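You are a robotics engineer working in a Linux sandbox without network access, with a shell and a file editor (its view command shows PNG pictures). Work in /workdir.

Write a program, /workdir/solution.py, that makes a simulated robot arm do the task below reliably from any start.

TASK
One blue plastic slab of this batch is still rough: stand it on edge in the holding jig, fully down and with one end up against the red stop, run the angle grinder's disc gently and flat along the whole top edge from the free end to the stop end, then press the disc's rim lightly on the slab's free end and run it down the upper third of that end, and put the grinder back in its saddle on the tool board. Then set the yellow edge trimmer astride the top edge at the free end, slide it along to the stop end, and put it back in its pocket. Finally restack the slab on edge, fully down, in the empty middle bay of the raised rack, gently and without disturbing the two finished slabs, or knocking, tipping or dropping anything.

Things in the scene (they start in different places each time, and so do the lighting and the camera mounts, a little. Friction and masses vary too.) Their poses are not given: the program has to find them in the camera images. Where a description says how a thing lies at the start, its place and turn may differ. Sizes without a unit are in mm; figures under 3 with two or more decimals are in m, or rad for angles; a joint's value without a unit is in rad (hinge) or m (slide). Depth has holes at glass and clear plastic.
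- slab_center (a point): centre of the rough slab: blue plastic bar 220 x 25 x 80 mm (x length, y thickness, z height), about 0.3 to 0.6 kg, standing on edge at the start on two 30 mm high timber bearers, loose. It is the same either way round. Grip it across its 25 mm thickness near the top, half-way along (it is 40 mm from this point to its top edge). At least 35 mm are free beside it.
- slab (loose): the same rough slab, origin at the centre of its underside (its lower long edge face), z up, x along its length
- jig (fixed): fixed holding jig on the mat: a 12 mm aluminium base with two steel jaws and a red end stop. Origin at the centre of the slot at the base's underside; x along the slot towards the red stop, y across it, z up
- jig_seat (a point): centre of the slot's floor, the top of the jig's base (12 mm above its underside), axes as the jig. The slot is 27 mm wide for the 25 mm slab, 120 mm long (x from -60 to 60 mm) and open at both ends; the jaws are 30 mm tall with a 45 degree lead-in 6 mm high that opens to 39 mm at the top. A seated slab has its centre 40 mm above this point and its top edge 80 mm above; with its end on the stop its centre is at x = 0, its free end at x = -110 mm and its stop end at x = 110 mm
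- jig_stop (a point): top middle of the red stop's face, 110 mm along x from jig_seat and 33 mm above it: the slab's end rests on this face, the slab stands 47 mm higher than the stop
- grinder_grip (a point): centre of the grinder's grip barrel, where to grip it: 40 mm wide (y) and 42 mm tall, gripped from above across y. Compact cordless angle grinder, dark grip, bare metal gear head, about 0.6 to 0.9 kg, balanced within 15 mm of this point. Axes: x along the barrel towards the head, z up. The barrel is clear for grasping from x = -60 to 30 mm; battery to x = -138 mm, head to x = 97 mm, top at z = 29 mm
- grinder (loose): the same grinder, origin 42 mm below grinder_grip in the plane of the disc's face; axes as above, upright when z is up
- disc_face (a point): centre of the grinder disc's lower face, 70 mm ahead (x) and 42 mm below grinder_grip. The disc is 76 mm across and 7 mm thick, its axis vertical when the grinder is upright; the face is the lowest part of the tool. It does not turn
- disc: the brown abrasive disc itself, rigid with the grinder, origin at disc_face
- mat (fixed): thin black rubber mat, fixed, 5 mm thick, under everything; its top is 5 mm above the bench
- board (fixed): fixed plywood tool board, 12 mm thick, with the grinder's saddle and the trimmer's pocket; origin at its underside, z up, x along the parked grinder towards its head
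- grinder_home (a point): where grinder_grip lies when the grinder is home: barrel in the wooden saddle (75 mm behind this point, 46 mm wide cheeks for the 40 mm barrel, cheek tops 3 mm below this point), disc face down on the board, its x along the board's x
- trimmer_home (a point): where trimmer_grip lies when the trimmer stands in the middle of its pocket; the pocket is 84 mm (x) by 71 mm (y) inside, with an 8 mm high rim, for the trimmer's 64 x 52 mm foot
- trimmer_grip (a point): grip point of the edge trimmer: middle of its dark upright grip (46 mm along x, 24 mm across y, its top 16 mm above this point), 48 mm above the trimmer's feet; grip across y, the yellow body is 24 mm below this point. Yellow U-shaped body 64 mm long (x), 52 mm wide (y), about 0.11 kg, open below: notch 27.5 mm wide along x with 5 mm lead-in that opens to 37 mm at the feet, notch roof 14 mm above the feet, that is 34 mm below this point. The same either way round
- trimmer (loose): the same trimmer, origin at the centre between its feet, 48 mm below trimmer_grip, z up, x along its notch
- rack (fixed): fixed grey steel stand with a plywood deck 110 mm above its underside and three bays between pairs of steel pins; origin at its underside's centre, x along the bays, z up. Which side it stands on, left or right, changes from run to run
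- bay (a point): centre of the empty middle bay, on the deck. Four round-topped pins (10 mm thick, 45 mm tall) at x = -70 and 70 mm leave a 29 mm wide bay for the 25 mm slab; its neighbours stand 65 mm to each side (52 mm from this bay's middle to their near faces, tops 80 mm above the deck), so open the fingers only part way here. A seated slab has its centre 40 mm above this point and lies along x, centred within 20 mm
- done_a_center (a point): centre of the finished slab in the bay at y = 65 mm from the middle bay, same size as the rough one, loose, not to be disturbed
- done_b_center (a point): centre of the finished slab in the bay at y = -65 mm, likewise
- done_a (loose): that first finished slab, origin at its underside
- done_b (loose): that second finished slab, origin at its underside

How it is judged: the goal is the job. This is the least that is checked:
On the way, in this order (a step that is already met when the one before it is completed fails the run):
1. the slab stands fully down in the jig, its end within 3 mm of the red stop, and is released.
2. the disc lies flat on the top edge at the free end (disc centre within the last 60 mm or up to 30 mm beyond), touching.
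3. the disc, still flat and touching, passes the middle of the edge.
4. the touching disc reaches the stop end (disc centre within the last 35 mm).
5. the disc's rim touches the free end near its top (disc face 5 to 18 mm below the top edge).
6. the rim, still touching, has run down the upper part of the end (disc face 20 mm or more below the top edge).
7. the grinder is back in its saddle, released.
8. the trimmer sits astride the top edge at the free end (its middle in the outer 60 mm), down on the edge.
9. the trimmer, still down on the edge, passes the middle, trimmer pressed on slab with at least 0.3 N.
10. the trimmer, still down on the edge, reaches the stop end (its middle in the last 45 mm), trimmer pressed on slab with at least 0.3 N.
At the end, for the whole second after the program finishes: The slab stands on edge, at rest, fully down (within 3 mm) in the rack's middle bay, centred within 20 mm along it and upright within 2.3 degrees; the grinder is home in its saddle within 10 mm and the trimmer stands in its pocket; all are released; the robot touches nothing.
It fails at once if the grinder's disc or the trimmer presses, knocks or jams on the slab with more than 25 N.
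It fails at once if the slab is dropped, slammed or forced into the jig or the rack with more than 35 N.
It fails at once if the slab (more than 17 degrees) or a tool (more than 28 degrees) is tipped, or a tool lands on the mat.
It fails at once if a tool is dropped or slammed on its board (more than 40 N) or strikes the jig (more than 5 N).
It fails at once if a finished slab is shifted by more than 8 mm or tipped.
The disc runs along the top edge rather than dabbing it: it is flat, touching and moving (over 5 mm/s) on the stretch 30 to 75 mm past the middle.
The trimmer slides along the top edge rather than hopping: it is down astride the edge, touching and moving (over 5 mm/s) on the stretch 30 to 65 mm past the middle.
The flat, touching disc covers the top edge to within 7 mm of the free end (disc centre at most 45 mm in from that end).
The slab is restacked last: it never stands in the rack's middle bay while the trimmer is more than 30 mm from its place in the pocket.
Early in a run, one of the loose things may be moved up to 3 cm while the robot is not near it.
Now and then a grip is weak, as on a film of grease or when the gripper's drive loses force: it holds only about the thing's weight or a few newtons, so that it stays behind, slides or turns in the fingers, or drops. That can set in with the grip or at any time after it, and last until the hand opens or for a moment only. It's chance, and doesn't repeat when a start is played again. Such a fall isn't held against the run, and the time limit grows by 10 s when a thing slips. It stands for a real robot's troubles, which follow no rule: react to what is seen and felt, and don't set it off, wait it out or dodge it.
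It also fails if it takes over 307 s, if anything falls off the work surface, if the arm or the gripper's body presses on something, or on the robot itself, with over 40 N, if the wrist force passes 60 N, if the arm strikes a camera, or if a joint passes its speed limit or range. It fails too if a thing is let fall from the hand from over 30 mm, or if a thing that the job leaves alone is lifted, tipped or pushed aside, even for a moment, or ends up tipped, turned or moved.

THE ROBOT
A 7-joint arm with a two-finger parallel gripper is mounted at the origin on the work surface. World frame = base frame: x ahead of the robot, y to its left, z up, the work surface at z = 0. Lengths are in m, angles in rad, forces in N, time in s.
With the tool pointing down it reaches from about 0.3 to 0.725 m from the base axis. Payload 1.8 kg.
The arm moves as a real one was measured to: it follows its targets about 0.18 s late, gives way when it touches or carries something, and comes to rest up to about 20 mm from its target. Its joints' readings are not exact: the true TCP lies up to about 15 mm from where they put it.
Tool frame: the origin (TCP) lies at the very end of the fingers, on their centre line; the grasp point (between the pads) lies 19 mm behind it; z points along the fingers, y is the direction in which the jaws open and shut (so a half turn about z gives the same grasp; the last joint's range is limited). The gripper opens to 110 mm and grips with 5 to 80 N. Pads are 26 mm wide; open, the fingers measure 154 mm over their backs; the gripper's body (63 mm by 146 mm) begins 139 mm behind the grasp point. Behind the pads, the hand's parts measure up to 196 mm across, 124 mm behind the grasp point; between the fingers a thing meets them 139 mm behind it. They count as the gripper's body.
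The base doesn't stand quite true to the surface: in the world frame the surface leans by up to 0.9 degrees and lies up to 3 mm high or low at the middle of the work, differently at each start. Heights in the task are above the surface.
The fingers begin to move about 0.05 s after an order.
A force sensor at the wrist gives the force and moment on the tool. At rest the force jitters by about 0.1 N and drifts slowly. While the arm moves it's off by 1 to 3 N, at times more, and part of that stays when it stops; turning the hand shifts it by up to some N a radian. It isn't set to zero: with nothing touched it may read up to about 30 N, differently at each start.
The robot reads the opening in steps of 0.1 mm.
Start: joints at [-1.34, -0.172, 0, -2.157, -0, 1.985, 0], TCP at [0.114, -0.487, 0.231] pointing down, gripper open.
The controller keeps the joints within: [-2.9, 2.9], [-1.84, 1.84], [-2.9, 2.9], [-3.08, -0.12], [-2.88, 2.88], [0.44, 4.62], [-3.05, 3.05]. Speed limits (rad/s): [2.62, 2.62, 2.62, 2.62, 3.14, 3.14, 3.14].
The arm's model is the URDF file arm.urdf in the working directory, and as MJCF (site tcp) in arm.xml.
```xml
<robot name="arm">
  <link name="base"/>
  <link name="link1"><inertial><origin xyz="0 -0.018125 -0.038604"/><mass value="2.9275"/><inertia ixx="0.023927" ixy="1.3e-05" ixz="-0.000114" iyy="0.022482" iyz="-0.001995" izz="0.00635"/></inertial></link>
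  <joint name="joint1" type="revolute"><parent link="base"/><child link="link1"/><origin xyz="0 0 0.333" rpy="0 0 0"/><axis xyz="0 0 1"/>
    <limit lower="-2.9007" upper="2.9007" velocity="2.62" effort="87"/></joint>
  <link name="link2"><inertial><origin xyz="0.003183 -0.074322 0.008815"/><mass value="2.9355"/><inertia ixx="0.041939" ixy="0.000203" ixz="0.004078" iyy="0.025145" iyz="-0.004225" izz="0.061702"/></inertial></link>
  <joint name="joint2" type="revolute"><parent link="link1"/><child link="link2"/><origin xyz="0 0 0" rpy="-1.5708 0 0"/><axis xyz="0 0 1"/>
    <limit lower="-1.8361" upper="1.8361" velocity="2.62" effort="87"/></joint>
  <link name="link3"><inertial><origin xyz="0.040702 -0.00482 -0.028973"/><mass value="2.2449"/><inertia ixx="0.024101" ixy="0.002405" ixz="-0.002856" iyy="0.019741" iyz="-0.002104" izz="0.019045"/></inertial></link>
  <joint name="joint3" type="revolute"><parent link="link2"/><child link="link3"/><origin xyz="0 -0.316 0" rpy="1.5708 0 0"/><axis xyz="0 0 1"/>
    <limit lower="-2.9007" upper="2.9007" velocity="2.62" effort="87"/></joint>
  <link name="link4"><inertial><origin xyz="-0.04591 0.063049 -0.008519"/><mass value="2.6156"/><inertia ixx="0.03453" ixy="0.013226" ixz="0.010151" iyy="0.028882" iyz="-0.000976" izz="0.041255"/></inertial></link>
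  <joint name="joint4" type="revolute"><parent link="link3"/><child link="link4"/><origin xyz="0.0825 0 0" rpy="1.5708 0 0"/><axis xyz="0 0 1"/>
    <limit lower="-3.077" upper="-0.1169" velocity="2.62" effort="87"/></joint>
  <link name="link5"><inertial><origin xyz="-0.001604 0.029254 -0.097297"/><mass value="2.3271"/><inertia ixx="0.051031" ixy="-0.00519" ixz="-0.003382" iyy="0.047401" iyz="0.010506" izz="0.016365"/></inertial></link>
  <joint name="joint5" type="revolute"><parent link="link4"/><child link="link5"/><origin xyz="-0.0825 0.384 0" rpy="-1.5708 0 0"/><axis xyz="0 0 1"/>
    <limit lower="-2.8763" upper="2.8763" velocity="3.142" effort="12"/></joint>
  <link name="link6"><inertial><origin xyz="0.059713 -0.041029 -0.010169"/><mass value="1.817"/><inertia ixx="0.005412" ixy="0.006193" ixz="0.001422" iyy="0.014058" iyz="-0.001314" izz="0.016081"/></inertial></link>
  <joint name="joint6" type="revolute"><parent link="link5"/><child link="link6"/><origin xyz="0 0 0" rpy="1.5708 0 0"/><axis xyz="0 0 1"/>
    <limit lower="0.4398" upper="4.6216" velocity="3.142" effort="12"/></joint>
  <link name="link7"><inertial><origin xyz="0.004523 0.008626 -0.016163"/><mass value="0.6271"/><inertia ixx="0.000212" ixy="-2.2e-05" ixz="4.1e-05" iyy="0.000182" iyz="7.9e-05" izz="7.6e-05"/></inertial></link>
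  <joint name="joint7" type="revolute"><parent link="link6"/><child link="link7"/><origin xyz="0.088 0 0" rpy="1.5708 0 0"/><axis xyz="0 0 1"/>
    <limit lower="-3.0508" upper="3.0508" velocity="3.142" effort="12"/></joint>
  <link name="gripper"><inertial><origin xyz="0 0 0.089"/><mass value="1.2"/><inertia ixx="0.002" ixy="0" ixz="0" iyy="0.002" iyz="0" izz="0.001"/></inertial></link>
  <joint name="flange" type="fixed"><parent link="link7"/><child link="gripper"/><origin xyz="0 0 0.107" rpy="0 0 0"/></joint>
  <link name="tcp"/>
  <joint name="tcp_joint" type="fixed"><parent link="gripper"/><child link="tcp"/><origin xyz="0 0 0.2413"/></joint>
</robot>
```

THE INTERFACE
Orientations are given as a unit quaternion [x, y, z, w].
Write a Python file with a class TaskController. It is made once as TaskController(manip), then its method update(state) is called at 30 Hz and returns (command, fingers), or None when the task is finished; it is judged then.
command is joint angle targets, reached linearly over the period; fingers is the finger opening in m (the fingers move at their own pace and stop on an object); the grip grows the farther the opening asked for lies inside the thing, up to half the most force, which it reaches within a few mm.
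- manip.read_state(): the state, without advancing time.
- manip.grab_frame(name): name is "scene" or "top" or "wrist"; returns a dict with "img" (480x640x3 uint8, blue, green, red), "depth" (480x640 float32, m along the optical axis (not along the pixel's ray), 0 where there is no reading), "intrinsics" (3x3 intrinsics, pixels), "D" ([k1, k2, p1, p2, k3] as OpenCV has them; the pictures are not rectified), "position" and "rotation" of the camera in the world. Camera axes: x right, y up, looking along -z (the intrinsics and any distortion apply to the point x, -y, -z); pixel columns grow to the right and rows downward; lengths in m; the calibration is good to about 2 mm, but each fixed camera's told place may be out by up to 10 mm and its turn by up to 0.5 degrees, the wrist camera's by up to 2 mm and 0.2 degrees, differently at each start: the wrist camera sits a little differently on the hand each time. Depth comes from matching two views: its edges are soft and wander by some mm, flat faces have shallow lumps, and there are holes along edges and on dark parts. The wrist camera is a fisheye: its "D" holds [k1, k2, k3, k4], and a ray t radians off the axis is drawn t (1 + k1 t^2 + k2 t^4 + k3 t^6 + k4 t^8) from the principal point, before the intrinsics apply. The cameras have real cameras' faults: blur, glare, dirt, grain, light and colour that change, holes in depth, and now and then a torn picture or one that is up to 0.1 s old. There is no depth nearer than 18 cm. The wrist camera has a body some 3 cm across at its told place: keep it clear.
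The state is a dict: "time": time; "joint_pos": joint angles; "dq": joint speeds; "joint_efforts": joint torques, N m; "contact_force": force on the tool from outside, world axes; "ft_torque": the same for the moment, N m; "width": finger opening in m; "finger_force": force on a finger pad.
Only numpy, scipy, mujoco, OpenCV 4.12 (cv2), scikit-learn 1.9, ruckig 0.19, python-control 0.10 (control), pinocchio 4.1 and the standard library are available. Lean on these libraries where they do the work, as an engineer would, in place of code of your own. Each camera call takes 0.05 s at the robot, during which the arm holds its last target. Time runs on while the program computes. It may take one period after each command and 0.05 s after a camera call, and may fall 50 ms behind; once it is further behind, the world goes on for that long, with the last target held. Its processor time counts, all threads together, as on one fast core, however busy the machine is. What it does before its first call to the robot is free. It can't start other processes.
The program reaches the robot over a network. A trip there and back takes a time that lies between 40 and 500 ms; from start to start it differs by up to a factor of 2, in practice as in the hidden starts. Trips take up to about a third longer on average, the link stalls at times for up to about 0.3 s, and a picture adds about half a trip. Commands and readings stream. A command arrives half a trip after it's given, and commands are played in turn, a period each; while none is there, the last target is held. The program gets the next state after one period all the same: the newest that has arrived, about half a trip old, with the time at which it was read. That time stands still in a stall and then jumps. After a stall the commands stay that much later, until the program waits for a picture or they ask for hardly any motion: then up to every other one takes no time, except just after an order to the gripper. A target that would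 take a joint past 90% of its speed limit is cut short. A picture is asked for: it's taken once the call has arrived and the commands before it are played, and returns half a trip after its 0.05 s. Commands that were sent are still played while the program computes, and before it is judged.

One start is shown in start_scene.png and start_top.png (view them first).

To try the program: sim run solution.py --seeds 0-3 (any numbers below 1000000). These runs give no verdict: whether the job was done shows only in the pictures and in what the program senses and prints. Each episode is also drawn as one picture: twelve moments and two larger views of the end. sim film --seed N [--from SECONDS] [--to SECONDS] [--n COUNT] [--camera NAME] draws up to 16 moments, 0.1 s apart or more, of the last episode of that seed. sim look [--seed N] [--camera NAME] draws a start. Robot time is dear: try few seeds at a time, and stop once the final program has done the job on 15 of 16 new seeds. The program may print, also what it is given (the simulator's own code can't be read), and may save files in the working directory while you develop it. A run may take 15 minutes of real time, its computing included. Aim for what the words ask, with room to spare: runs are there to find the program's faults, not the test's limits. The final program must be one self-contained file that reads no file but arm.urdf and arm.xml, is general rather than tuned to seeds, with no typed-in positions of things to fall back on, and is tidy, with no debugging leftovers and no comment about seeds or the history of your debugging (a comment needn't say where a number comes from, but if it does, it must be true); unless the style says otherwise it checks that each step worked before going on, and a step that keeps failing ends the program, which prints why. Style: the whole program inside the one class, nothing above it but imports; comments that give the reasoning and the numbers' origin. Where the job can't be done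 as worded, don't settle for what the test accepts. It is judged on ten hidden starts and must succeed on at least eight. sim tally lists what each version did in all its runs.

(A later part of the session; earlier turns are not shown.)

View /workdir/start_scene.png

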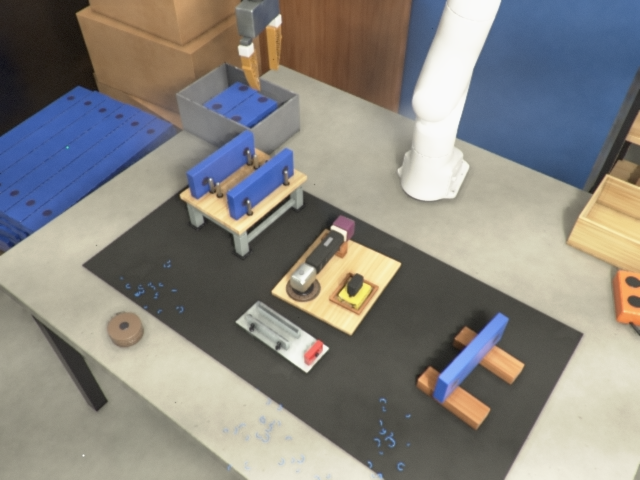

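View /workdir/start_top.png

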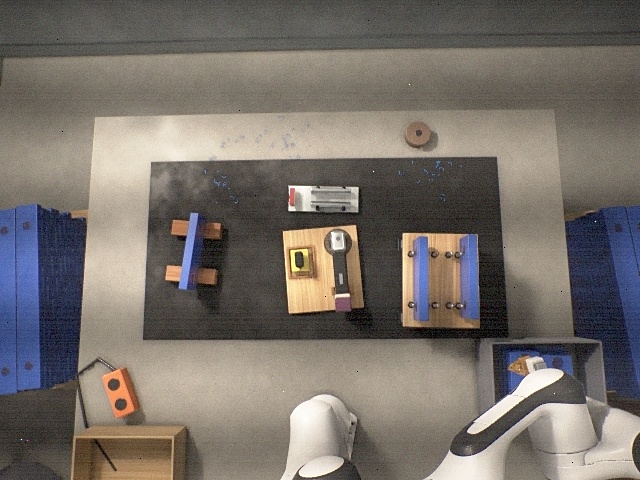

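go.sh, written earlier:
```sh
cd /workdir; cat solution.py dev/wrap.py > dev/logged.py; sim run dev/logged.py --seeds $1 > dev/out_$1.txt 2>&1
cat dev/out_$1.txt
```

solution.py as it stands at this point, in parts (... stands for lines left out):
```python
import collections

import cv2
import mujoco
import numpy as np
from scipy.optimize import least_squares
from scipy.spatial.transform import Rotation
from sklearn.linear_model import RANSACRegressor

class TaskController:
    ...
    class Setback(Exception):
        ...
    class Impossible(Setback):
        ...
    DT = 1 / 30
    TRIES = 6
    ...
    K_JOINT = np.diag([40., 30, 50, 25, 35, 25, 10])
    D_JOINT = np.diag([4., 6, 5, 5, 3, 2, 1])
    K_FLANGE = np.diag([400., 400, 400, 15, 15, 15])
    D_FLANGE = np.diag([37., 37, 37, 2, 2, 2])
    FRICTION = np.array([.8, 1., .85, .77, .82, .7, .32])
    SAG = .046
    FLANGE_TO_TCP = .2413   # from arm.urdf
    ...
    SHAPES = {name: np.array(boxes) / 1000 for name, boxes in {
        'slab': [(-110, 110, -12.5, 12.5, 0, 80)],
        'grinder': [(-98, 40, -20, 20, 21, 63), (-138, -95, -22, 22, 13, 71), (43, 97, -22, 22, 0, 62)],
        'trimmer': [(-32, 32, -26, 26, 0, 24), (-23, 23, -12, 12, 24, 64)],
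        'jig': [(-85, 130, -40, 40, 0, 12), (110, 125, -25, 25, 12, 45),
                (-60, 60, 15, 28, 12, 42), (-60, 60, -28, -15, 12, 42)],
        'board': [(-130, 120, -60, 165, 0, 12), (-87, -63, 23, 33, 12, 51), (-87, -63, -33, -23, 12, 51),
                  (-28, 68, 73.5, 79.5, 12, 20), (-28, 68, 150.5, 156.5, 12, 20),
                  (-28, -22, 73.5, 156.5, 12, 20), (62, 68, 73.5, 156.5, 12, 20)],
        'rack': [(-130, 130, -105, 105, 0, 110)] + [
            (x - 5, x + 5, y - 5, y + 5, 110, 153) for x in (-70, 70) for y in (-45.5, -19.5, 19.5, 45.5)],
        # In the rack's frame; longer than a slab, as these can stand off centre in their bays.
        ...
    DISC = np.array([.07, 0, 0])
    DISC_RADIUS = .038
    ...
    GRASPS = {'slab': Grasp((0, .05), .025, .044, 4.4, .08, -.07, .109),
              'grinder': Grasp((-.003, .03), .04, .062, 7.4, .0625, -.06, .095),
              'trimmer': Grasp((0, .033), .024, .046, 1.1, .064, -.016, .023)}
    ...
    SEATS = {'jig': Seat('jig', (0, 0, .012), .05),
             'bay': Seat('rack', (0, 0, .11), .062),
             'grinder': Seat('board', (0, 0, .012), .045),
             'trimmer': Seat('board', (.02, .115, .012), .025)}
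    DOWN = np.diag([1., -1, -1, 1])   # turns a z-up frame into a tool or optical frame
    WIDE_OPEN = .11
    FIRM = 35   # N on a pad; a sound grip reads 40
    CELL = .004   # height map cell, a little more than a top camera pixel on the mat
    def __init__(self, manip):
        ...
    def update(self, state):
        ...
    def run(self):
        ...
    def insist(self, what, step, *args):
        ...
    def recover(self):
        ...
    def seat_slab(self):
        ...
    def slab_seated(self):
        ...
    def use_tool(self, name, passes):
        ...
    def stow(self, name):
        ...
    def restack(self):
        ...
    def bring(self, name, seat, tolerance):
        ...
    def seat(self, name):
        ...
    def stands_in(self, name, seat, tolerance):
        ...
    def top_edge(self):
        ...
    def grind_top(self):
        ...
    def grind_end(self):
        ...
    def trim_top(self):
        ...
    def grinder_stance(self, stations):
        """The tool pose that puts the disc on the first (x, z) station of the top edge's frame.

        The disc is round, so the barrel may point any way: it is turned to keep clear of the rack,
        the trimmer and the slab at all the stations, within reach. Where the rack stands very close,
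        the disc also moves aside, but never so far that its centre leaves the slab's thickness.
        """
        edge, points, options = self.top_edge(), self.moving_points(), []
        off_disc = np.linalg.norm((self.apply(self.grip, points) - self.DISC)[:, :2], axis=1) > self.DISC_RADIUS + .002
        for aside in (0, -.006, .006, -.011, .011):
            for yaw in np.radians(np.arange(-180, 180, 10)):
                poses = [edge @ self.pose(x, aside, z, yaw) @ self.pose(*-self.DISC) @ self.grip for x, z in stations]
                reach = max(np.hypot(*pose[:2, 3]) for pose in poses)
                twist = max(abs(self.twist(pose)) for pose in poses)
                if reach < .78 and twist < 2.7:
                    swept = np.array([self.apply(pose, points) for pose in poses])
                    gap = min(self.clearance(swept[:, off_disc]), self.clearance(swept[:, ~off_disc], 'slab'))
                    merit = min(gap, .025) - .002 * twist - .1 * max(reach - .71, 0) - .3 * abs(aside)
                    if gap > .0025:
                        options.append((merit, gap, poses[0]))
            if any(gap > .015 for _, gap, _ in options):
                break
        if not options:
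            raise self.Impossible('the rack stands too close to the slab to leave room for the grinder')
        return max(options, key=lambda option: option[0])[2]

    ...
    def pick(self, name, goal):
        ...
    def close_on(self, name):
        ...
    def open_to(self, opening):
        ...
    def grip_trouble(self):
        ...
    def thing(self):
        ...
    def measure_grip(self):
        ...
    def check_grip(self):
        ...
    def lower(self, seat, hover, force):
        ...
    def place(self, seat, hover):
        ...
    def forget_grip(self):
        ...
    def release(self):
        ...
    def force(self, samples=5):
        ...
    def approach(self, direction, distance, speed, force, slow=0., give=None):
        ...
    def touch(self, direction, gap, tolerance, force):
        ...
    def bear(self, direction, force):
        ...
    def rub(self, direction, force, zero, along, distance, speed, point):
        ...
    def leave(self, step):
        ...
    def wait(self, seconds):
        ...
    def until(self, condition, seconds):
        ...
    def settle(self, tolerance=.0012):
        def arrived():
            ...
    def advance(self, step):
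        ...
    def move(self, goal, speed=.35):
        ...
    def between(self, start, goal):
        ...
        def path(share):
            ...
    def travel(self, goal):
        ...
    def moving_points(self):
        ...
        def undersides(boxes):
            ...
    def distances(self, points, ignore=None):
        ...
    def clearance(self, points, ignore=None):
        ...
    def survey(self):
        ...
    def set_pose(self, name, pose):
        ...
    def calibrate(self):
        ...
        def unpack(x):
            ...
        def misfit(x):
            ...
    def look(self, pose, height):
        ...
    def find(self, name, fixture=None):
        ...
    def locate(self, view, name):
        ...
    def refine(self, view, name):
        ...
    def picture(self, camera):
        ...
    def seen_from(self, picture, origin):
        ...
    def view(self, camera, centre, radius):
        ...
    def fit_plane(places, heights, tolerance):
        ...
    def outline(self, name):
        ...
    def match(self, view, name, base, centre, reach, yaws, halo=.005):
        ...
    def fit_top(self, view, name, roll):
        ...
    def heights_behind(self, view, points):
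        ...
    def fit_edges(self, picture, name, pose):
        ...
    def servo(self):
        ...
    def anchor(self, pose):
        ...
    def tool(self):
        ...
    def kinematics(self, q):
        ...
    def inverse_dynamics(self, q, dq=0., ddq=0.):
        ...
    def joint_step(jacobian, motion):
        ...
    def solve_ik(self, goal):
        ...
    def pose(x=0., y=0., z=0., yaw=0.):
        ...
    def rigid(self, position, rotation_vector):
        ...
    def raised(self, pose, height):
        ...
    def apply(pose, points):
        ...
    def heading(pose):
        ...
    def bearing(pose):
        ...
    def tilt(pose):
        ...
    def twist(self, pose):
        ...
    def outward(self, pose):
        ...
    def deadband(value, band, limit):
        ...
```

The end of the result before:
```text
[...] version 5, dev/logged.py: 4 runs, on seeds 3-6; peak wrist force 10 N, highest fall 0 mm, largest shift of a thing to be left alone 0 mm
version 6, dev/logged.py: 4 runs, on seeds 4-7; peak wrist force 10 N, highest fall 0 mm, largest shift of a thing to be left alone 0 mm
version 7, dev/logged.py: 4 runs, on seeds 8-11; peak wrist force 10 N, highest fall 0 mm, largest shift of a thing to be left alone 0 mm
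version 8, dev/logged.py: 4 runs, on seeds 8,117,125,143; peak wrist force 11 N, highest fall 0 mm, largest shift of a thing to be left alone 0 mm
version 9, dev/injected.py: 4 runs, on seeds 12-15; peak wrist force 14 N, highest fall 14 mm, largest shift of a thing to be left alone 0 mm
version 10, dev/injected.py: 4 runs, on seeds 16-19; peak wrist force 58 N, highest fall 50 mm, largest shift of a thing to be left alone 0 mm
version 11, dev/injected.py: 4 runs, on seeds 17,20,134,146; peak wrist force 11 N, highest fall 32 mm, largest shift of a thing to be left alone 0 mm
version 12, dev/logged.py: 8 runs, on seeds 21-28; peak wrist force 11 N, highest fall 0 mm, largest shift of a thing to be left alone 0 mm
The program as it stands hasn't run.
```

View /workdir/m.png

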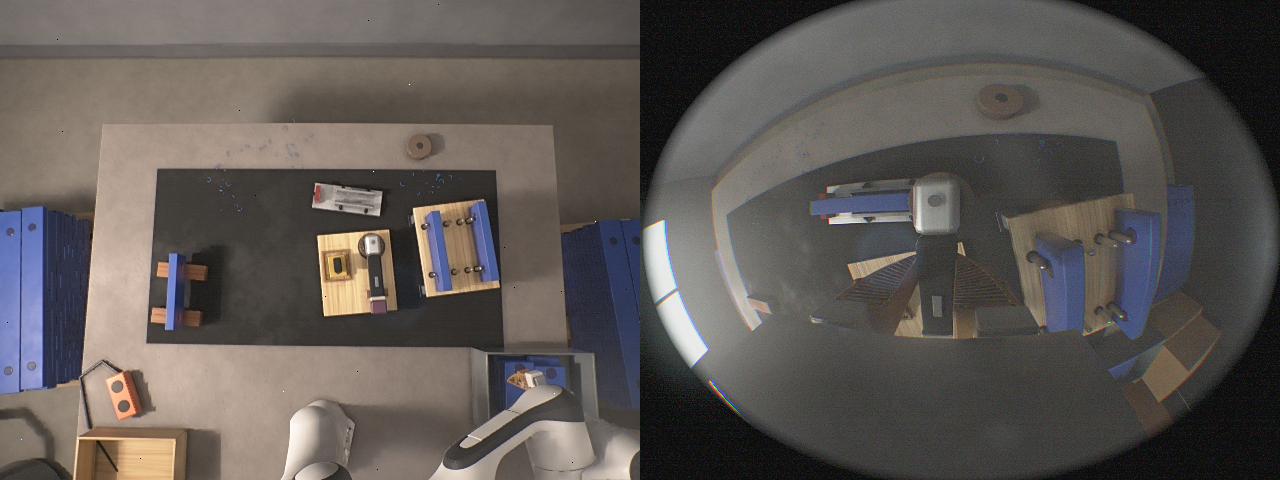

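```bash
cd /workdir; python - <<'E'
exec(open('dev/ed.py').read())
rep("""the trimmer and the slab at all the stations, within reach. Where the rack stands very close,
        the disc also moves aside, but never so far that its centre leaves the slab's thickness.
""","""the trimmer and the slab at all the stations, within reach. Where the rack stands very close,
        the disc also moves aside. Up to 11 mm its centre stays within the slab's thickness. Only
        if that leaves no room does it go further; at 24 mm its face still spans the top edge, and
        its rim meets the border of the end face 18 degrees from head-on.
""")
rep("""        for aside in (0, -.006, .006, -.011, .011):
            for yaw in np.radians(np.arange(-180, 180, 10)):
                poses = [edge @ self.pose(x, aside, z, yaw)""","""        for aside, enough in ((0, .015), (.006, .015), (.011, 0), (.016, .004), (.02, .004), (.024, 0)):
            for y, yaw in itertools.product({aside, -aside}, np.radians(np.arange(-180, 180, 10))):
                poses = [edge @ self.pose(x, y, z, yaw)""")
rep("- .3 * abs(aside)","- .3 * aside")
rep("if any(gap > .015 for","if any(gap > enough for")
rep("import collections\n","import collections\nimport itertools\n")
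save()
E
bash dev/go.sh 28 | grep -v 'stands slab jig'; sed -n 1,420p solution.py; awk 'length>120' solution.py
```

```text
seed 28: ran (122.22 s, 4.43 s of it while the program computed)
  peaks (forces smoothed over 0.04 s; joint_speed as a share of its limit): {'wrist_N': 10.72, 'joint_speed': 0.54}
  printed:
    data/r_1799220855273
    The job is done.
seed 28 drawn, picture: /workdir/pics/film_52_28.png
1 run
== data/r_1799220855273
25.7 picked slab 4.3
32.5 lower slab [0.6 0.1 0.2] [-0.9 -0.   3.7]
44.9 picked grinder 8.1
44.9 stance -90 r 0.625 gap 43.5
55.7 rub grinder [-94.6  -1.2   0.5] [94.3 -0.1 -0.5] F [2.7 3.  4.  5.6] tilt 0.0
56.4 stance -110 r 0.651 gap 4.8
63.3 rub grinder [-148.  -17.  -11.] [-147.6  -17.3  -29.1] F [2.2 2.4 3.1 4.3] tilt 0.2
70.0 lower grinder [-0.1 -0.4  0.8] [-0.9  0.1  3.6]
72.6 stands grinder grinder True [ 0.2 -0.7  0.3] 0.0
81.8 picked trimmer 0.7
87.3 lower trimmer [0.5 0.  0.2] [-0.6  0.4  3.7]
92.9 rub trimmer [-84.5   0.    0.2] [84.5  0.   0.1] F [3.8 1.8 3.3 5.8] tilt 0.0
98.4 lower trimmer [ 0.4 -0.4 -0.4] [-1.7 -0.2  5. ]
101.0 stands trimmer trimmer True [ 0.2 -0.1 -0.5] 0.0
111.5 picked slab 4.4
118.3 lower slab [ 0.   0.1 -0.1] [-0.2 -0.   1. ]
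120.8 stands slab bay True [ 0.3  0.  -0.3] 0.0
import collections
import itertools

import cv2
import mujoco
import numpy as np
from scipy.optimize import least_squares
from scipy.spatial.transform import Rotation
from sklearn.linear_model import RANSACRegressor


class TaskController:
    """Deburrs the rough slab with the grinder and the trimmer, then restacks it.

    The job is a generator that moves `target`, the wanted tool pose, and yields once a period;
    `servo` turns that pose into joint targets. Things are found by their shapes in depth, which
    changing light hardly affects. Poses are 4 x 4 matrices, with the origins and axes of the task
    (the board's origin is put under grinder_home).
    """

    class Setback(Exception):
        """A step did not work out; the message says why."""

    class Impossible(Setback):
        """A setback that trying again cannot mend."""

    DT = 1 / 30
    TRIES = 6

    # The arm acts as springs and dampers in the joints plus a Cartesian set at the flange. These,
    # the dry friction (N m) and the share of its weight that it leaves uncompensated were fitted
    # to its joint torques. It is soft, about 0.5 N/mm, so friction alone is worth several mm.
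    K_JOINT = np.diag([40., 30, 50, 25, 35, 25, 10])
    D_JOINT = np.diag([4., 6, 5, 5, 3, 2, 1])
    K_FLANGE = np.diag([400., 400, 400, 15, 15, 15])
    D_FLANGE = np.diag([37., 37, 37, 2, 2, 2])
    FRICTION = np.array([.8, 1., .85, .77, .82, .7, .32])
    SAG = .046
    FLANGE_TO_TCP = .2413   # from arm.urdf

    # Shapes as boxes (x0, x1, y0, y1, z0, z1), written in mm. The sizes that the task does not give
    # (jig base, board, deck, parts of the grinder) were measured in wrist camera pictures.
    SHAPES = {name: np.array(boxes) / 1000 for name, boxes in {
        'slab': [(-110, 110, -12.5, 12.5, 0, 80)],
        'grinder': [(-98, 40, -20, 20, 21, 63), (-138, -95, -22, 22, 13, 71), (43, 97, -22, 22, 0, 62)],
        'trimmer': [(-32, 32, -26, 26, 0, 24), (-23, 23, -12, 12, 24, 64)],
        'jig': [(-85, 130, -40, 40, 0, 12), (110, 125, -25, 25, 12, 45),
                (-60, 60, 15, 28, 12, 42), (-60, 60, -28, -15, 12, 42)],
        'board': [(-130, 120, -60, 165, 0, 12), (-87, -63, 23, 33, 12, 51), (-87, -63, -33, -23, 12, 51),
                  (-28, 68, 73.5, 79.5, 12, 20), (-28, 68, 150.5, 156.5, 12, 20),
                  (-28, -22, 73.5, 156.5, 12, 20), (62, 68, 73.5, 156.5, 12, 20)],
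        'rack': [(-130, 130, -105, 105, 0, 110)] + [
            (x - 5, x + 5, y - 5, y + 5, 110, 153) for x in (-70, 70) for y in (-45.5, -19.5, 19.5, 45.5)],
        # In the rack's frame; longer than a slab, as these can stand off centre in their bays.
        'finished slabs': [(-120, 120, 52.5, 77.5, 110, 190), (-120, 120, -77.5, -52.5, 110, 190)],
        'bearers': [(-110, 110, -90, 90, 0, 30)],   # the room that both take up
    }.items()}
    DISC = np.array([.07, 0, 0])
    DISC_RADIUS = .038

    # How the loose things are held.
    #   tcp: x and z of the fingertips in the thing's frame: about over its centre of mass, and
    #        shallow enough that its top stays beyond the wrist camera's 18 cm depth limit
    #   width, opening: thickness gripped, and an opening that clears the thing's neighbours
    #   weight: the middle of the task's range, N
    #   top, rear, front: height and x range of the flat top that the camera sees in the hand
    Grasp = collections.namedtuple('Grasp', 'tcp width opening weight top rear front')
    GRASPS = {'slab': Grasp((0, .05), .025, .044, 4.4, .08, -.07, .109),
              'grinder': Grasp((-.003, .03), .04, .062, 7.4, .0625, -.06, .095),
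              'trimmer': Grasp((0, .033), .024, .046, 1.1, .064, -.016, .023)}

    # Where a thing stands in a fixture, and a height above that at which it is clear of the fixture.
    Seat = collections.namedtuple('Seat', 'fixture offset hover')
    SEATS = {'jig': Seat('jig', (0, 0, .012), .05),
             'bay': Seat('rack', (0, 0, .11), .062),
             'grinder': Seat('board', (0, 0, .012), .045),
             'trimmer': Seat('board', (.02, .115, .012), .025)}

    DOWN = np.diag([1., -1, -1, 1])   # turns a z-up frame into a tool or optical frame
    WIDE_OPEN = .11
    FIRM = 35   # N on a pad; a sound grip reads 40
    CELL = .004   # height map cell, a little more than a top camera pixel on the mat

    def __init__(self, manip):
        self.manip = manip
        self.model = mujoco.MjModel.from_xml_path('arm.xml')
        self.data = mujoco.MjData(self.model)
        self.rays = {}
        self.poses = {}
        self.joint_error = np.zeros(7)
        self.mount = None   # wrist camera in the tool frame
        self.margin = .035   # clearance on the move; wide until the arm is calibrated
        self.setbacks = 0
        self.dropped = False

        self.held = None
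        self.grip = None   # tool in the held thing's frame
        self.grip_width = None
        self.grip_sound = False
        self.refuges = []   # (pose, hover) where the held thing can be put down if its grip fails

        self.opening = self.WIDE_OPEN
        self.weight = 0.
        self.push = np.zeros(6)
        self.yielding = np.zeros((6, 6))   # projects on the directions that a contact decides
        self.trim = np.zeros(7)

        self.state = manip.read_state()
        self.fresh = True
        self.states = collections.deque([self.state], 8)
        self.q_ref = np.array(self.state['joint_pos'])
        self.anchor(self.tool())
        self.job = self.run()

    def update(self, state):
        self.fresh = state['time'] > self.states[-1]['time']   # false while the link stalls
        self.state = state
        if self.fresh:
            self.states.append(state)
        try:
            trouble = self.grip_trouble()
            if trouble:
                self.job.throw(self.Setback(trouble))
            else:
                next(self.job)
        except StopIteration:
            print('The job is done.')
            return None
        except self.Setback as why:
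            print(f'Stopped: {why}.')
            return None
        return self.servo(), self.opening

    # ------------------------------------------------------------------ the job

    def run(self):
        self.picture('wrist')   # taken at rest, it gives the camera's place on the hand
        yield from self.insist('surveying', self.survey)
        yield from self.insist('calibrating', self.calibrate)
        yield from self.insist('seating the slab', self.seat_slab)
        yield from self.insist('grinding', self.use_tool, 'grinder', [self.grind_top, self.grind_end])
        yield from self.insist('trimming', self.use_tool, 'trimmer', [self.trim_top])
        yield from self.insist('restacking', self.restack)

    def insist(self, what, step, *args):
        """Try a step until it works. Each step looks first, so it goes on from wherever things are."""
        failures = []
        while True:
            hopeless = len(failures) >= self.TRIES or any(isinstance(why, self.Impossible) for why in failures)
            try:
                if failures and len(failures) <= self.TRIES:
                    yield from self.recover()   # also before giving up, so as not to stop with a full hand
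                if not hopeless:
                    return (yield from step(*args))
            except self.Setback as why:
                print(f'{self.state["time"]:.0f} s, {what}: {why}')
                failures.append(why)
                self.setbacks += 1
            else:
                raise self.Setback(f'{what} has failed: {failures[-1]}')

    def recover(self):
        """Get back to an empty hand in free air."""
        if self.held:
            self.grip_sound = False
            self.anchor(self.tool())
            self.push = np.zeros(6)
            self.measure_grip()
            here = self.thing()[:2, 3]
            seat, hover = min(self.refuges, key=lambda refuge: np.linalg.norm(refuge[0][:2, 3] - here))
            offset = np.linalg.inv(seat) @ self.thing()
            stayed_behind = (np.abs(offset[:3, 3]) < (.008, .008, .003)).all() and self.tilt(offset) < .05
            if not stayed_behind:
                yield from self.lower(seat, hover, 7)   # firmly, to press flat what has turned in a weak grip
            yield from self.release()
        else:
            self.anchor(self.tool())
            yield from self.leave((0, 0, .04 if self.target[2, 3] < .25 else 0))

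    def seat_slab(self):
        yield from self.find('slab', 'jig')
        if self.slab_seated():
            return
        # Go in 8 mm short of the stop, then slide up to it with a light load on the floor.
        jig = self.seat('jig')
        goal = jig @ self.pose(x=-.008), self.SEATS['jig'].hover
        yield from self.pick('slab', goal)
        yield from self.place(*goal)
        self.bear(-jig[:3, 2], 1.5)
        yield from self.wait(.5)
        yield from self.approach(jig[:3, 0], .028, .012, 4.5)
        yield from self.release()
        yield from self.find('slab', 'jig')
        if not self.slab_seated():
            raise self.Setback('the slab is not down against the stop')

    def slab_seated(self):
        # A measured gap of 1.7 mm leaves room for the error of measuring within the 3 mm allowed.
        gap = -(np.linalg.inv(self.seat('jig')) @ self.poses['slab'])[0, 3]
        return gap < .0017 and self.stands_in('slab', 'jig', (.004, .003, .0025))

    def use_tool(self, name, passes):
        """Make the passes that are still to do, and leave the tool at home."""
        if passes:
            if not self.stands_in(name, name, (.03, .03, .005)):
                yield from self.stow(name)
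            yield from self.seat_slab()
            yield from self.find(name, 'board')
            home = self.seat(name), self.SEATS[name].hover
            yield from self.pick(name, home)
            while passes:
                yield from passes[0]()
                passes.pop(0)
            yield from self.place(*home)
            yield from self.release()
        yield from self.stow(name)

    def stow(self, name):
        # The grinder has to be within 10 mm; the trimmer has 9 mm of play each way in its pocket.
        yield from self.bring(name, name, (.007, .007, .003))

    def restack(self):
        if self.dropped:   # the fall may have shifted a tool that was already put away
            yield from self.stow('grinder')
            yield from self.stow('trimmer')
            self.dropped = False
        # The bay has only 2 mm of play a side, and cannot be seen once the slab is in the hand.
        self.refine((yield from self.look(self.poses['rack'], .24)), 'rack')
        yield from self.bring('slab', 'bay', (.012, .004, .0025))

    def bring(self, name, seat, tolerance):
        """See to it that a thing stands in a seat."""
        yield from self.find(name)
        if self.stands_in(name, seat, tolerance):
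            return
        goal = self.seat(seat), self.SEATS[seat].hover
        yield from self.pick(name, goal)
        yield from self.place(*goal)
        yield from self.release()
        yield from self.find(name)
        if not self.stands_in(name, seat, tolerance):
            raise self.Setback(f'the {name} does not stand where it was put')

    def seat(self, name):
        return self.poses[self.SEATS[name].fixture] @ self.pose(*self.SEATS[name].offset)

    def stands_in(self, name, seat, tolerance):
        relative = np.linalg.inv(self.seat(seat)) @ self.poses[name]
        return (np.abs(relative[:3, 3]) < tolerance).all() and self.tilt(relative) < .015

    def top_edge(self):
        """The middle of the seated slab's top edge, x towards the stop."""
        slab = self.poses['slab']
        flipped = slab[:3, 0] @ self.poses['jig'][:3, 0] < 0
        return slab @ self.pose(z=.08, yaw=np.pi * flipped)

    def grind_top(self):
        # The disc's centre runs from 15 mm inside one end to 15 mm inside the other, so its face
        # covers both ends. 4 N is well above the force noise, and too little to rock the slab.
        edge = self.top_edge()
        along, up = edge[:3, 0], edge[:3, 2]
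        start = self.grinder_stance([(x, 0) for x in np.linspace(-.095, .095, 9)])
        yield from self.travel(self.pose(*up * .016) @ start)
        yield from self.settle()
        self.check_grip()
        zero = self.force()
        yield from self.touch(-up, .016, .005, 2.5)
        yield from self.rub(-up, 4, zero, along, .19, .04, self.DISC)
        yield from self.leave(up * .02)
        self.check_grip()

    def grind_end(self):
        # The rim meets the end 11 mm below the edge and runs on to about 29 mm, past the upper third.
        # 3 N: about 9 N would tip the lightest slab over the stop.
        edge = self.top_edge()
        along, up = edge[:3, 0], edge[:3, 2]
        x = -.11 - self.DISC_RADIUS
        start = self.grinder_stance([(x - .007, -.011), (x - .007, -.03), (x, -.03)])
        yield from self.travel(self.pose(*up * .03) @ start)
        yield from self.move(start, .15)
        yield from self.settle()
        zero = self.force()
        yield from self.touch(along, .007, .006, 2)
        yield from self.rub(along, 3, zero, -up, .019, .012, self.DISC)
        yield from self.leave(-along * .008)
        self.check_grip()

    def trim_top(self):
        # The notch roof is 14 mm above the feet. The 64 mm body overhangs each end by 7 mm.
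        edge = self.top_edge()
        along, up = edge[:3, 0], edge[:3, 2]
        zero = yield from self.place(edge @ self.pose(-.085, 0, -.014), .03)
        yield from self.rub(-up, 3.5, zero, along, .17, .04, np.array([0, 0, .014]))
        yield from self.leave(up * .032)
        self.check_grip()

    def grinder_stance(self, stations):
        """The tool pose that puts the disc on the first (x, z) station of the top edge's frame.

        The disc is round, so the barrel may point any way: it is turned to keep clear of the rack,
        the trimmer and the slab at all the stations, within reach. Where the rack stands very close,
        the disc also moves aside. Up to 11 mm its centre stays within the slab's thickness. Only
        if that leaves no room does it go further; at 24 mm its face still spans the top edge, and
        its rim meets the border of the end face 18 degrees from head-on.
        """
        edge, points, options = self.top_edge(), self.moving_points(), []
        off_disc = np.linalg.norm((self.apply(self.grip, points) - self.DISC)[:, :2], axis=1) > self.DISC_RADIUS + .002
        for aside, enough in ((0, .015), (.006, .015), (.011, 0), (.016, .004), (.02, .004), (.024, 0)):
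            for y, yaw in itertools.product({aside, -aside}, np.radians(np.arange(-180, 180, 10))):
                poses = [edge @ self.pose(x, y, z, yaw) @ self.pose(*-self.DISC) @ self.grip for x, z in stations]
                reach = max(np.hypot(*pose[:2, 3]) for pose in poses)
                twist = max(abs(self.twist(pose)) for pose in poses)
                if reach < .78 and twist < 2.7:
                    swept = np.array([self.apply(pose, points) for pose in poses])
                    gap = min(self.clearance(swept[:, off_disc]), self.clearance(swept[:, ~off_disc], 'slab'))
                    merit = min(gap, .025) - .002 * twist - .1 * max(reach - .71, 0) - .3 * aside
                    if gap > .0025:
                        options.append((merit, gap, poses[0]))
            if any(gap > enough for _, gap, _ in options):
                break
        if not options:
            raise self.Impossible('the rack stands too close to the slab to leave room for the grinder')
        return max(options, key=lambda option: option[0])[2]

    # ------------------------------------------------------------------ gripping

    def pick(self, name, goal):
        """Grip a thing that has just been found, and lift it a little to see that it comes along.
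        `goal` is the pose that it is to end up in, with the height to let it down from."""
        grasp, pose = self.GRASPS[name], self.poses[name]
        grip = self.pose(grasp.tcp[0], 0, grasp.tcp[1]) @ self.DOWN
        up, drop = pose[:3, 2], grasp.top + .008 - grasp.tcp[1]
        self.opening = grasp.opening
        leaning = self.tilt(pose) > .05
        if leaning:   # it has fallen against something: lean the hand well above it, and feel the way down
            drop += .04
            yield from self.travel(pose @ self.pose(z=drop) @ grip)
        else:
            yield from self.move(pose @ self.pose(z=drop) @ grip)
        yield from self.settle()
        empty = self.force()
        if (yield from self.approach(-up, drop, .05, 5)):
            raise self.Setback(f'the fingers hit something on the way down to the {name}')

        yield from self.close_on(name)
        grip[[0, 2], 3] = (np.linalg.inv(pose) @ self.tool())[[0, 2], 3]   # the fingers centre it in y
        self.held, self.grip = name, grip
        if name == 'slab' and self.stands_in(name, 'jig', (.02, .005, .01)):
            pose = self.pose(*-.004 * self.poses['jig'][:3, 0]) @ pose   # off the stop as it rises
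        # The slab may also go back where it came from; a tool belongs nowhere but at home.
        self.refuges = [goal, (pose, .05)] if name == 'slab' and not leaning else [goal]
        self.grip_width, self.grip_sound, self.weight = self.state['width'], True, grasp.weight
        self.yielding = np.zeros((6, 6))
        yield from self.move(self.raised(pose, .012) @ grip, .06)
        yield from self.settle(.004)
        self.check_grip()
        self.weight = np.clip((empty - self.force())[2], .6 * grasp.weight, 1.4 * grasp.weight)

    def close_on(self, name):
        """Close slowly so as not to knock the thing, aiming 12 mm inside it for the full 40 N.
        A grip that falls short of that is let go and taken afresh."""
        grasp = self.GRASPS[name]
        self.yielding = np.eye(6)
        for _ in range(self.TRIES):
            for opening in np.linspace(grasp.opening, grasp.width - .012, 15):
                self.opening = opening
                yield
            yield from self.until(lambda: self.state['finger_force'] > 1, 1)
            yield from self.wait(.35)
            fits = abs(self.state['width'] - grasp.width) < .006
            if fits and self.state['finger_force'] > self.FIRM:
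                return
            yield from self.open_to(grasp.opening)
            if not fits:
                raise self.Setback(f'the fingers did not close on the {name}')
            print(f'{self.state["time"]:.0f} s: weak grip on the {name}, taking it afresh')
        raise self.Setback(f'the fingers get no firm hold on the {name}')

    def open_to(self, opening):
        self.opening = opening
        yield from self.wait(.3)
        yield from self.until(lambda: self.state['width'] > opening - .004, 2)

    def grip_trouble(self):
        """A sound grip keeps its width and force exactly; they change when the thing slides."""
        if self.grip_width is None:
            return None
        name, closed = self.held, self.grip_width - self.state['width']
        if closed > .006:
            self.forget_grip()
            self.dropped = True
            return f'the {name} has slipped out of the fingers'
        if self.grip_sound and (abs(closed) > .0003 or self.state['finger_force'] < self.FIRM):
            self.grip_sound = False
            return f'the grip on the {name} is giving way'
        return None

    def thing(self):
        return self.tool() @ np.linalg.inv(self.grip)

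    def measure_grip(self):
        """Update how the thing sits in the fingers, where it can slide and pitch; says if it has."""
        grasp, picture = self.GRASPS[self.held], self.picture('wrist')
        change = self.fit_top(self.seen_from(picture, self.thing()), self.held, roll=False)
        if change is None:
            return False
        stations = grasp.front + np.arange(-.02, .03, .0005)
        probes = np.stack(np.broadcast_arrays(stations, [[-.004], [0], [.004]], grasp.top), axis=-1)
        heights = self.heights_behind(self.seen_from(picture, self.thing() @ change), probes)
        past_front = (heights < grasp.top - .005).sum(axis=0) >= 2
        if past_front.any():
            change = change @ self.pose(x=stations[past_front.argmax()] - grasp.front)
        # Smaller shifts are within what the depth wanders by in a sound grip.
        moved = abs(change[0, 3]) > .006 or abs(change[2, 3]) > .0025 or self.tilt(change) > 0
        if moved:
            self.grip = np.linalg.inv(change) @ self.grip
        return moved

    def check_grip(self):
        if self.measure_grip():
                step = np.linalg.solve((rows.T * weights) @ rows + np.diag([.1, .1, 1e-4, 1]), (rows.T * weights) @ miss)
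```

```bash
cd /workdir; python - <<'E'
exec(open('dev/ed.py').read())
between("            seat, hover = min(self.refuges","            yield from self.release()\n        else:","""            for seat, hover in sorted(self.refuges, key=lambda refuge: np.linalg.norm(refuge[0][:2, 3] - here)):
                offset = np.linalg.inv(seat) @ self.thing()
                if (np.abs(offset[:3, 3]) < (.008, .008, .003)).all() and self.tilt(offset) < .05:
                    break   # it has stayed behind, or is down already
                yield from self.lower(seat, hover, 7)   # firmly, to press flat what has turned in a weak grip
                if (np.linalg.inv(seat) @ self.thing())[2, 3] < .015:
                    break   # any higher, it would be perched on the jaws or the pins
""")
rep("""                step = np.linalg.solve((rows.T * weights) @ rows + np.diag([.1, .1, 1e-4, 1]), (rows.T * weights) @ miss)
""","""                weighted = rows.T * weights   # the diagonal keeps unseen directions where they are
                step = np.linalg.solve(weighted @ rows + np.diag([.1, .1, 1e-4, 1]), weighted @ miss)
""")
save()
E
python -c "import ast;ast.parse(open('solution.py').read())"; awk 'length>120' solution.py; md5sum solution.py
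sim run solution.py --seeds 5001-5004 | tee dev/f1.txt; sim run solution.py --seeds 5005-5008 | tee dev/f2.txt
```

```text
5392a30a3be986fb03c4a5f85db401e2  solution.py
seed 5001: ran (141.92 s, 4.36 s of it while the program computed)
  peaks (forces smoothed over 0.04 s; joint_speed as a share of its limit): {'wrist_N': 10.75, 'joint_speed': 0.54}
  printed:
    113 s, restacking: the grip on the slab is giving way
    The job is done.
seed 5002: ran (125.42 s, 4.47 s of it while the program computed)
  peaks (forces smoothed over 0.04 s; joint_speed as a share of its limit): {'wrist_N': 8.54, 'joint_speed': 0.54}
  printed:
    The job is done.
seed 5003: ran (119.81 s, 4.34 s of it while the program computed)
  peaks (forces smoothed over 0.04 s; joint_speed as a share of its limit): {'wrist_N': 9.12, 'joint_speed': 0.54}
  printed:
    The job is done.
seed 5004: ran (124.14 s, 4.29 s of it while the program computed)
  peaks (forces smoothed over 0.04 s; joint_speed as a share of its limit): {'wrist_N': 9.12, 'joint_speed': 0.55}
  printed:
    The job is done.
seed 5001 drawn, picture: /workdir/pics/film_56_5001.png
seed 5002 drawn, picture: /workdir/pics/film_56_5002.png
seed 5003 drawn, picture: /workdir/pics/film_56_5003.png
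seed 5004 drawn, picture: /workdir/pics/film_56_5004.png
4 run
seed 5005: ran (125.22 s, 5.35 s of it while the program computed)
  peaks (forces smoothed over 0.04 s; joint_speed as a share of its limit): {'wrist_N': 9.02, 'joint_speed': 0.54}
  printed:
    The job is done.
seed 5006: ran (132.1 s, 4.18 s of it while the program computed)
  peaks (forces smoothed over 0.04 s; joint_speed as a share of its limit): {'wrist_N': 8.72, 'joint_speed': 0.54}
  printed:
    The job is done.
seed 5007: ran (126.37 s, 5.22 s of it while the program computed)
  peaks (forces smoothed over 0.04 s; joint_speed as a share of its limit): {'wrist_N': 9.56, 'joint_speed': 0.55}
  printed:
    The job is done.
seed 5008: ran (128.45 s, 4.71 s of it while the program computed)
  peaks (forces smoothed over 0.04 s; joint_speed as a share of its limit): {'wrist_N': 10.79, 'joint_speed': 0.54}
  printed:
    43 s: weak grip on the grinder, taking it afresh
    83 s: weak grip on the trimmer, taking it afresh
    The job is done.
seed 5005 drawn, picture: /workdir/pics/film_60_5005.png
seed 5006 drawn, picture: /workdir/pics/film_60_5006.png
seed 5007 drawn, picture: /workdir/pics/film_60_5007.png
seed 5008 drawn, picture: /workdir/pics/film_60_5008.png
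4 run
```

```bash
cd /workdir; sim run solution.py --seeds 5009-5012 | tee dev/f3.txt; sim run solution.py --seeds 5013-5016 | tee dev/f4.txt; python - <<'E'
import cv2,glob,numpy as np
o=[]
for s in range(5001,5017):
    im=cv2.imread(sorted(glob.glob(f'pics/film_*_{s}.png'))[-1]); h=im.shape[0]; a=cv2.resize(np.hstack([im[h-400:h-180,130:470],im[h-330:h-110,700:1120]]),None,fx=1.2,fy=1.2); cv2.putText(a,str(s),(4,18),0,.6,(0,255,255),2); o.append(a)
cv2.imwrite('m.png',np.vstack([np.hstack(o[i:i+2]) for i in range(0,16,2)]))
E
sim tally | tail -2
```

View /workdir/m.png

```text
seed 5009: ran (125.41 s, 4.92 s of it while the program computed)
  peaks (forces smoothed over 0.04 s; joint_speed as a share of its limit): {'wrist_N': 8.51, 'joint_speed': 0.54}
  printed:
    The job is done.
seed 5010: ran (125.01 s, 4.88 s of it while the program computed)
  peaks (forces smoothed over 0.04 s; joint_speed as a share of its limit): {'wrist_N': 10.25, 'joint_speed': 0.54}
  printed:
    The job is done.
seed 5011: ran (148.1 s, 5.51 s of it while the program computed)
  peaks (forces smoothed over 0.04 s; joint_speed as a share of its limit): {'wrist_N': 8.41, 'joint_speed': 0.63}
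  printed:
    26 s, seating the slab: the grip on the slab is giving way
    93 s, trimming: the grip on the trimmer is giving way
    The job is done.
seed 5012: ran (118.77 s, 4.53 s of it while the program computed)
  peaks (forces smoothed over 0.04 s; joint_speed as a share of its limit): {'wrist_N': 8.24, 'joint_speed': 0.54}
  printed:
    The job is done.
seed 5009 drawn, picture: /workdir/pics/film_64_5009.png
seed 5010 drawn, picture: /workdir/pics/film_64_5010.png
seed 5011 drawn, picture: /workdir/pics/film_64_5011.png
seed 5012 drawn, picture: /workdir/pics/film_64_5012.png
4 run
seed 5013: ran (121.18 s, 4.33 s of it while the program computed)
  peaks (forces smoothed over 0.04 s; joint_speed as a share of its limit): {'wrist_N': 8.66, 'joint_speed': 0.54}
  printed:
    24 s: weak grip on the slab, taking it afresh
    78 s: weak grip on the trimmer, taking it afresh
    The job is done.
seed 5014: ran (123.85 s, 4.07 s of it while the program computed)
  peaks (forces smoothed over 0.04 s; joint_speed as a share of its limit): {'wrist_N': 8.75, 'joint_speed': 0.54}
  printed:
    79 s: weak grip on the trimmer, taking it afresh
    The job is done.
seed 5015: ran (124.27 s, 4.15 s of it while the program computed)
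  peaks (forces smoothed over 0.04 s; joint_speed as a share of its limit): {'wrist_N': 8.91, 'joint_speed': 0.54}
  printed:
    The job is done.
seed 5016: ran (123.69 s, 4.03 s of it while the program computed)
  peaks (forces smoothed over 0.04 s; joint_speed as a share of its limit): {'wrist_N': 9.62, 'joint_speed': 0.54}
  printed:
    80 s: weak grip on the trimmer, taking it afresh
    The job is done.
seed 5013 drawn, picture: /workdir/pics/film_68_5013.png
seed 5014 drawn, picture: /workdir/pics/film_68_5014.png
seed 5015 drawn, picture: /workdir/pics/film_68_5015.png
seed 5016 drawn, picture: /workdir/pics/film_68_5016.png
4 run
version 13, dev/logged.py: 1 runs, on seeds 28; peak wrist force 11 N, highest fall 0 mm, largest shift of a thing to be left alone 0 mm
version 14, solution.py as it stands: 16 runs, on seeds 5001-5016; peak wrist force 11 N, highest fall 0 mm, largest shift of a thing to be left alone 0 mm
```

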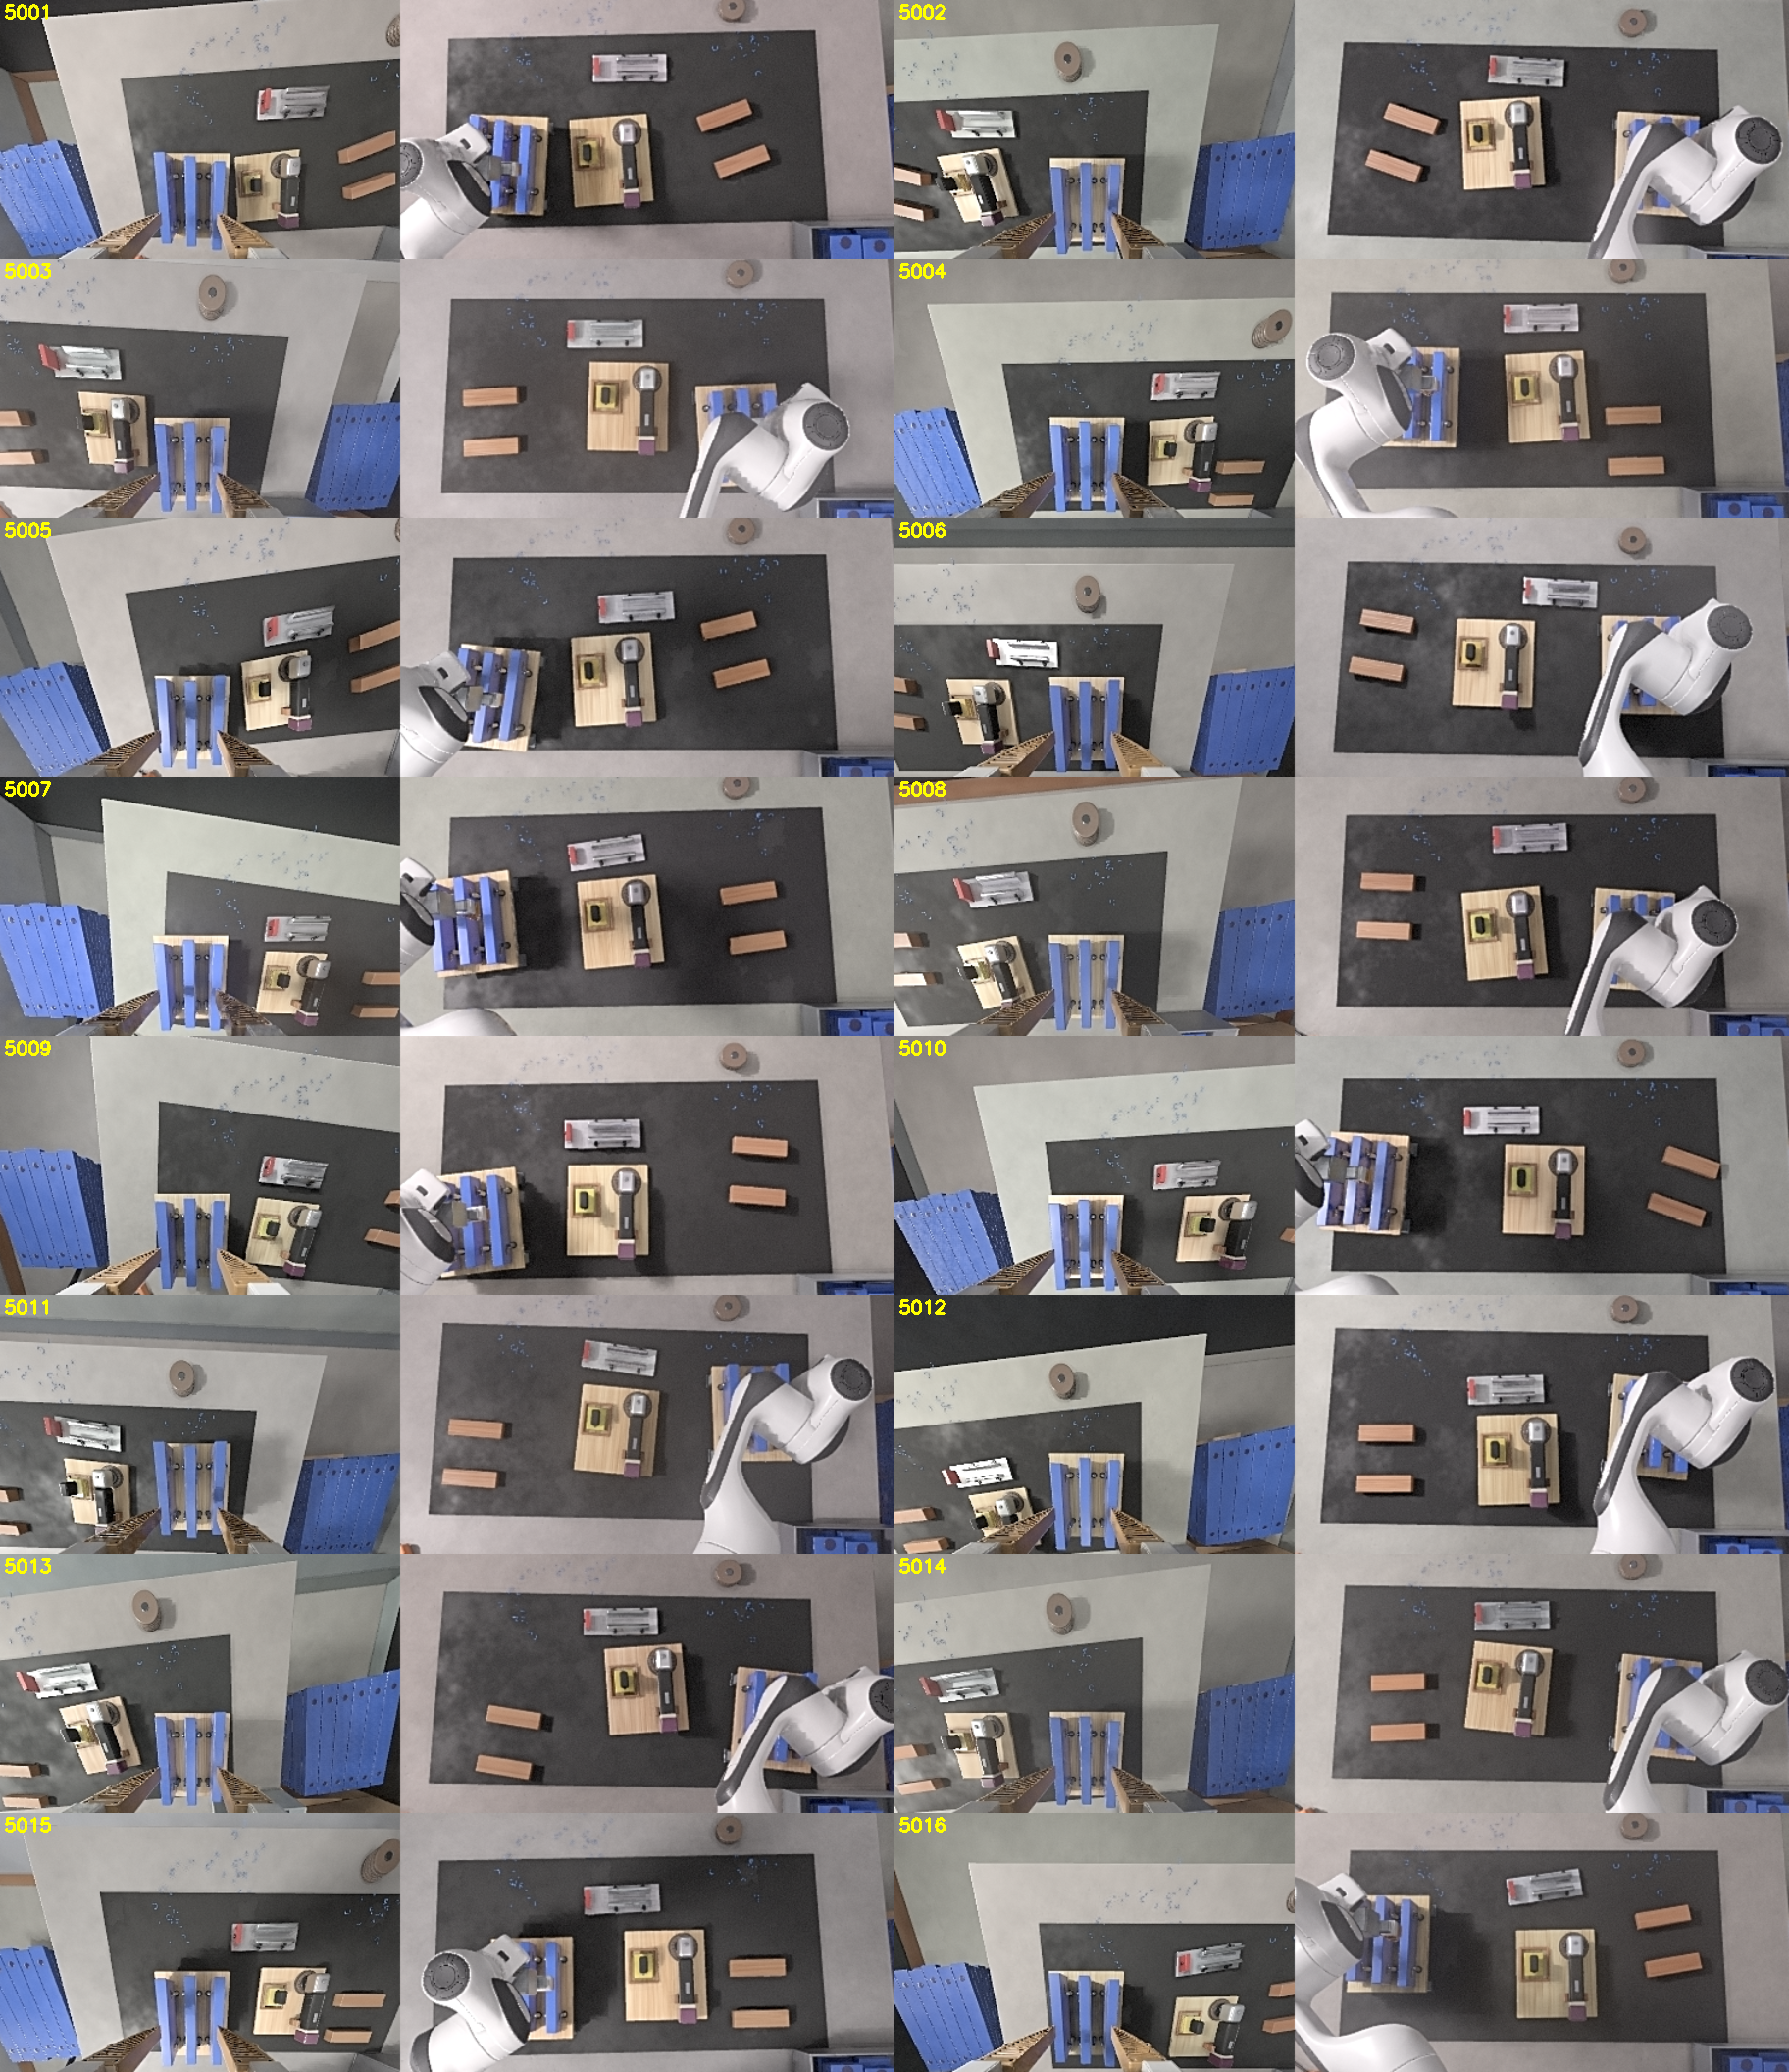

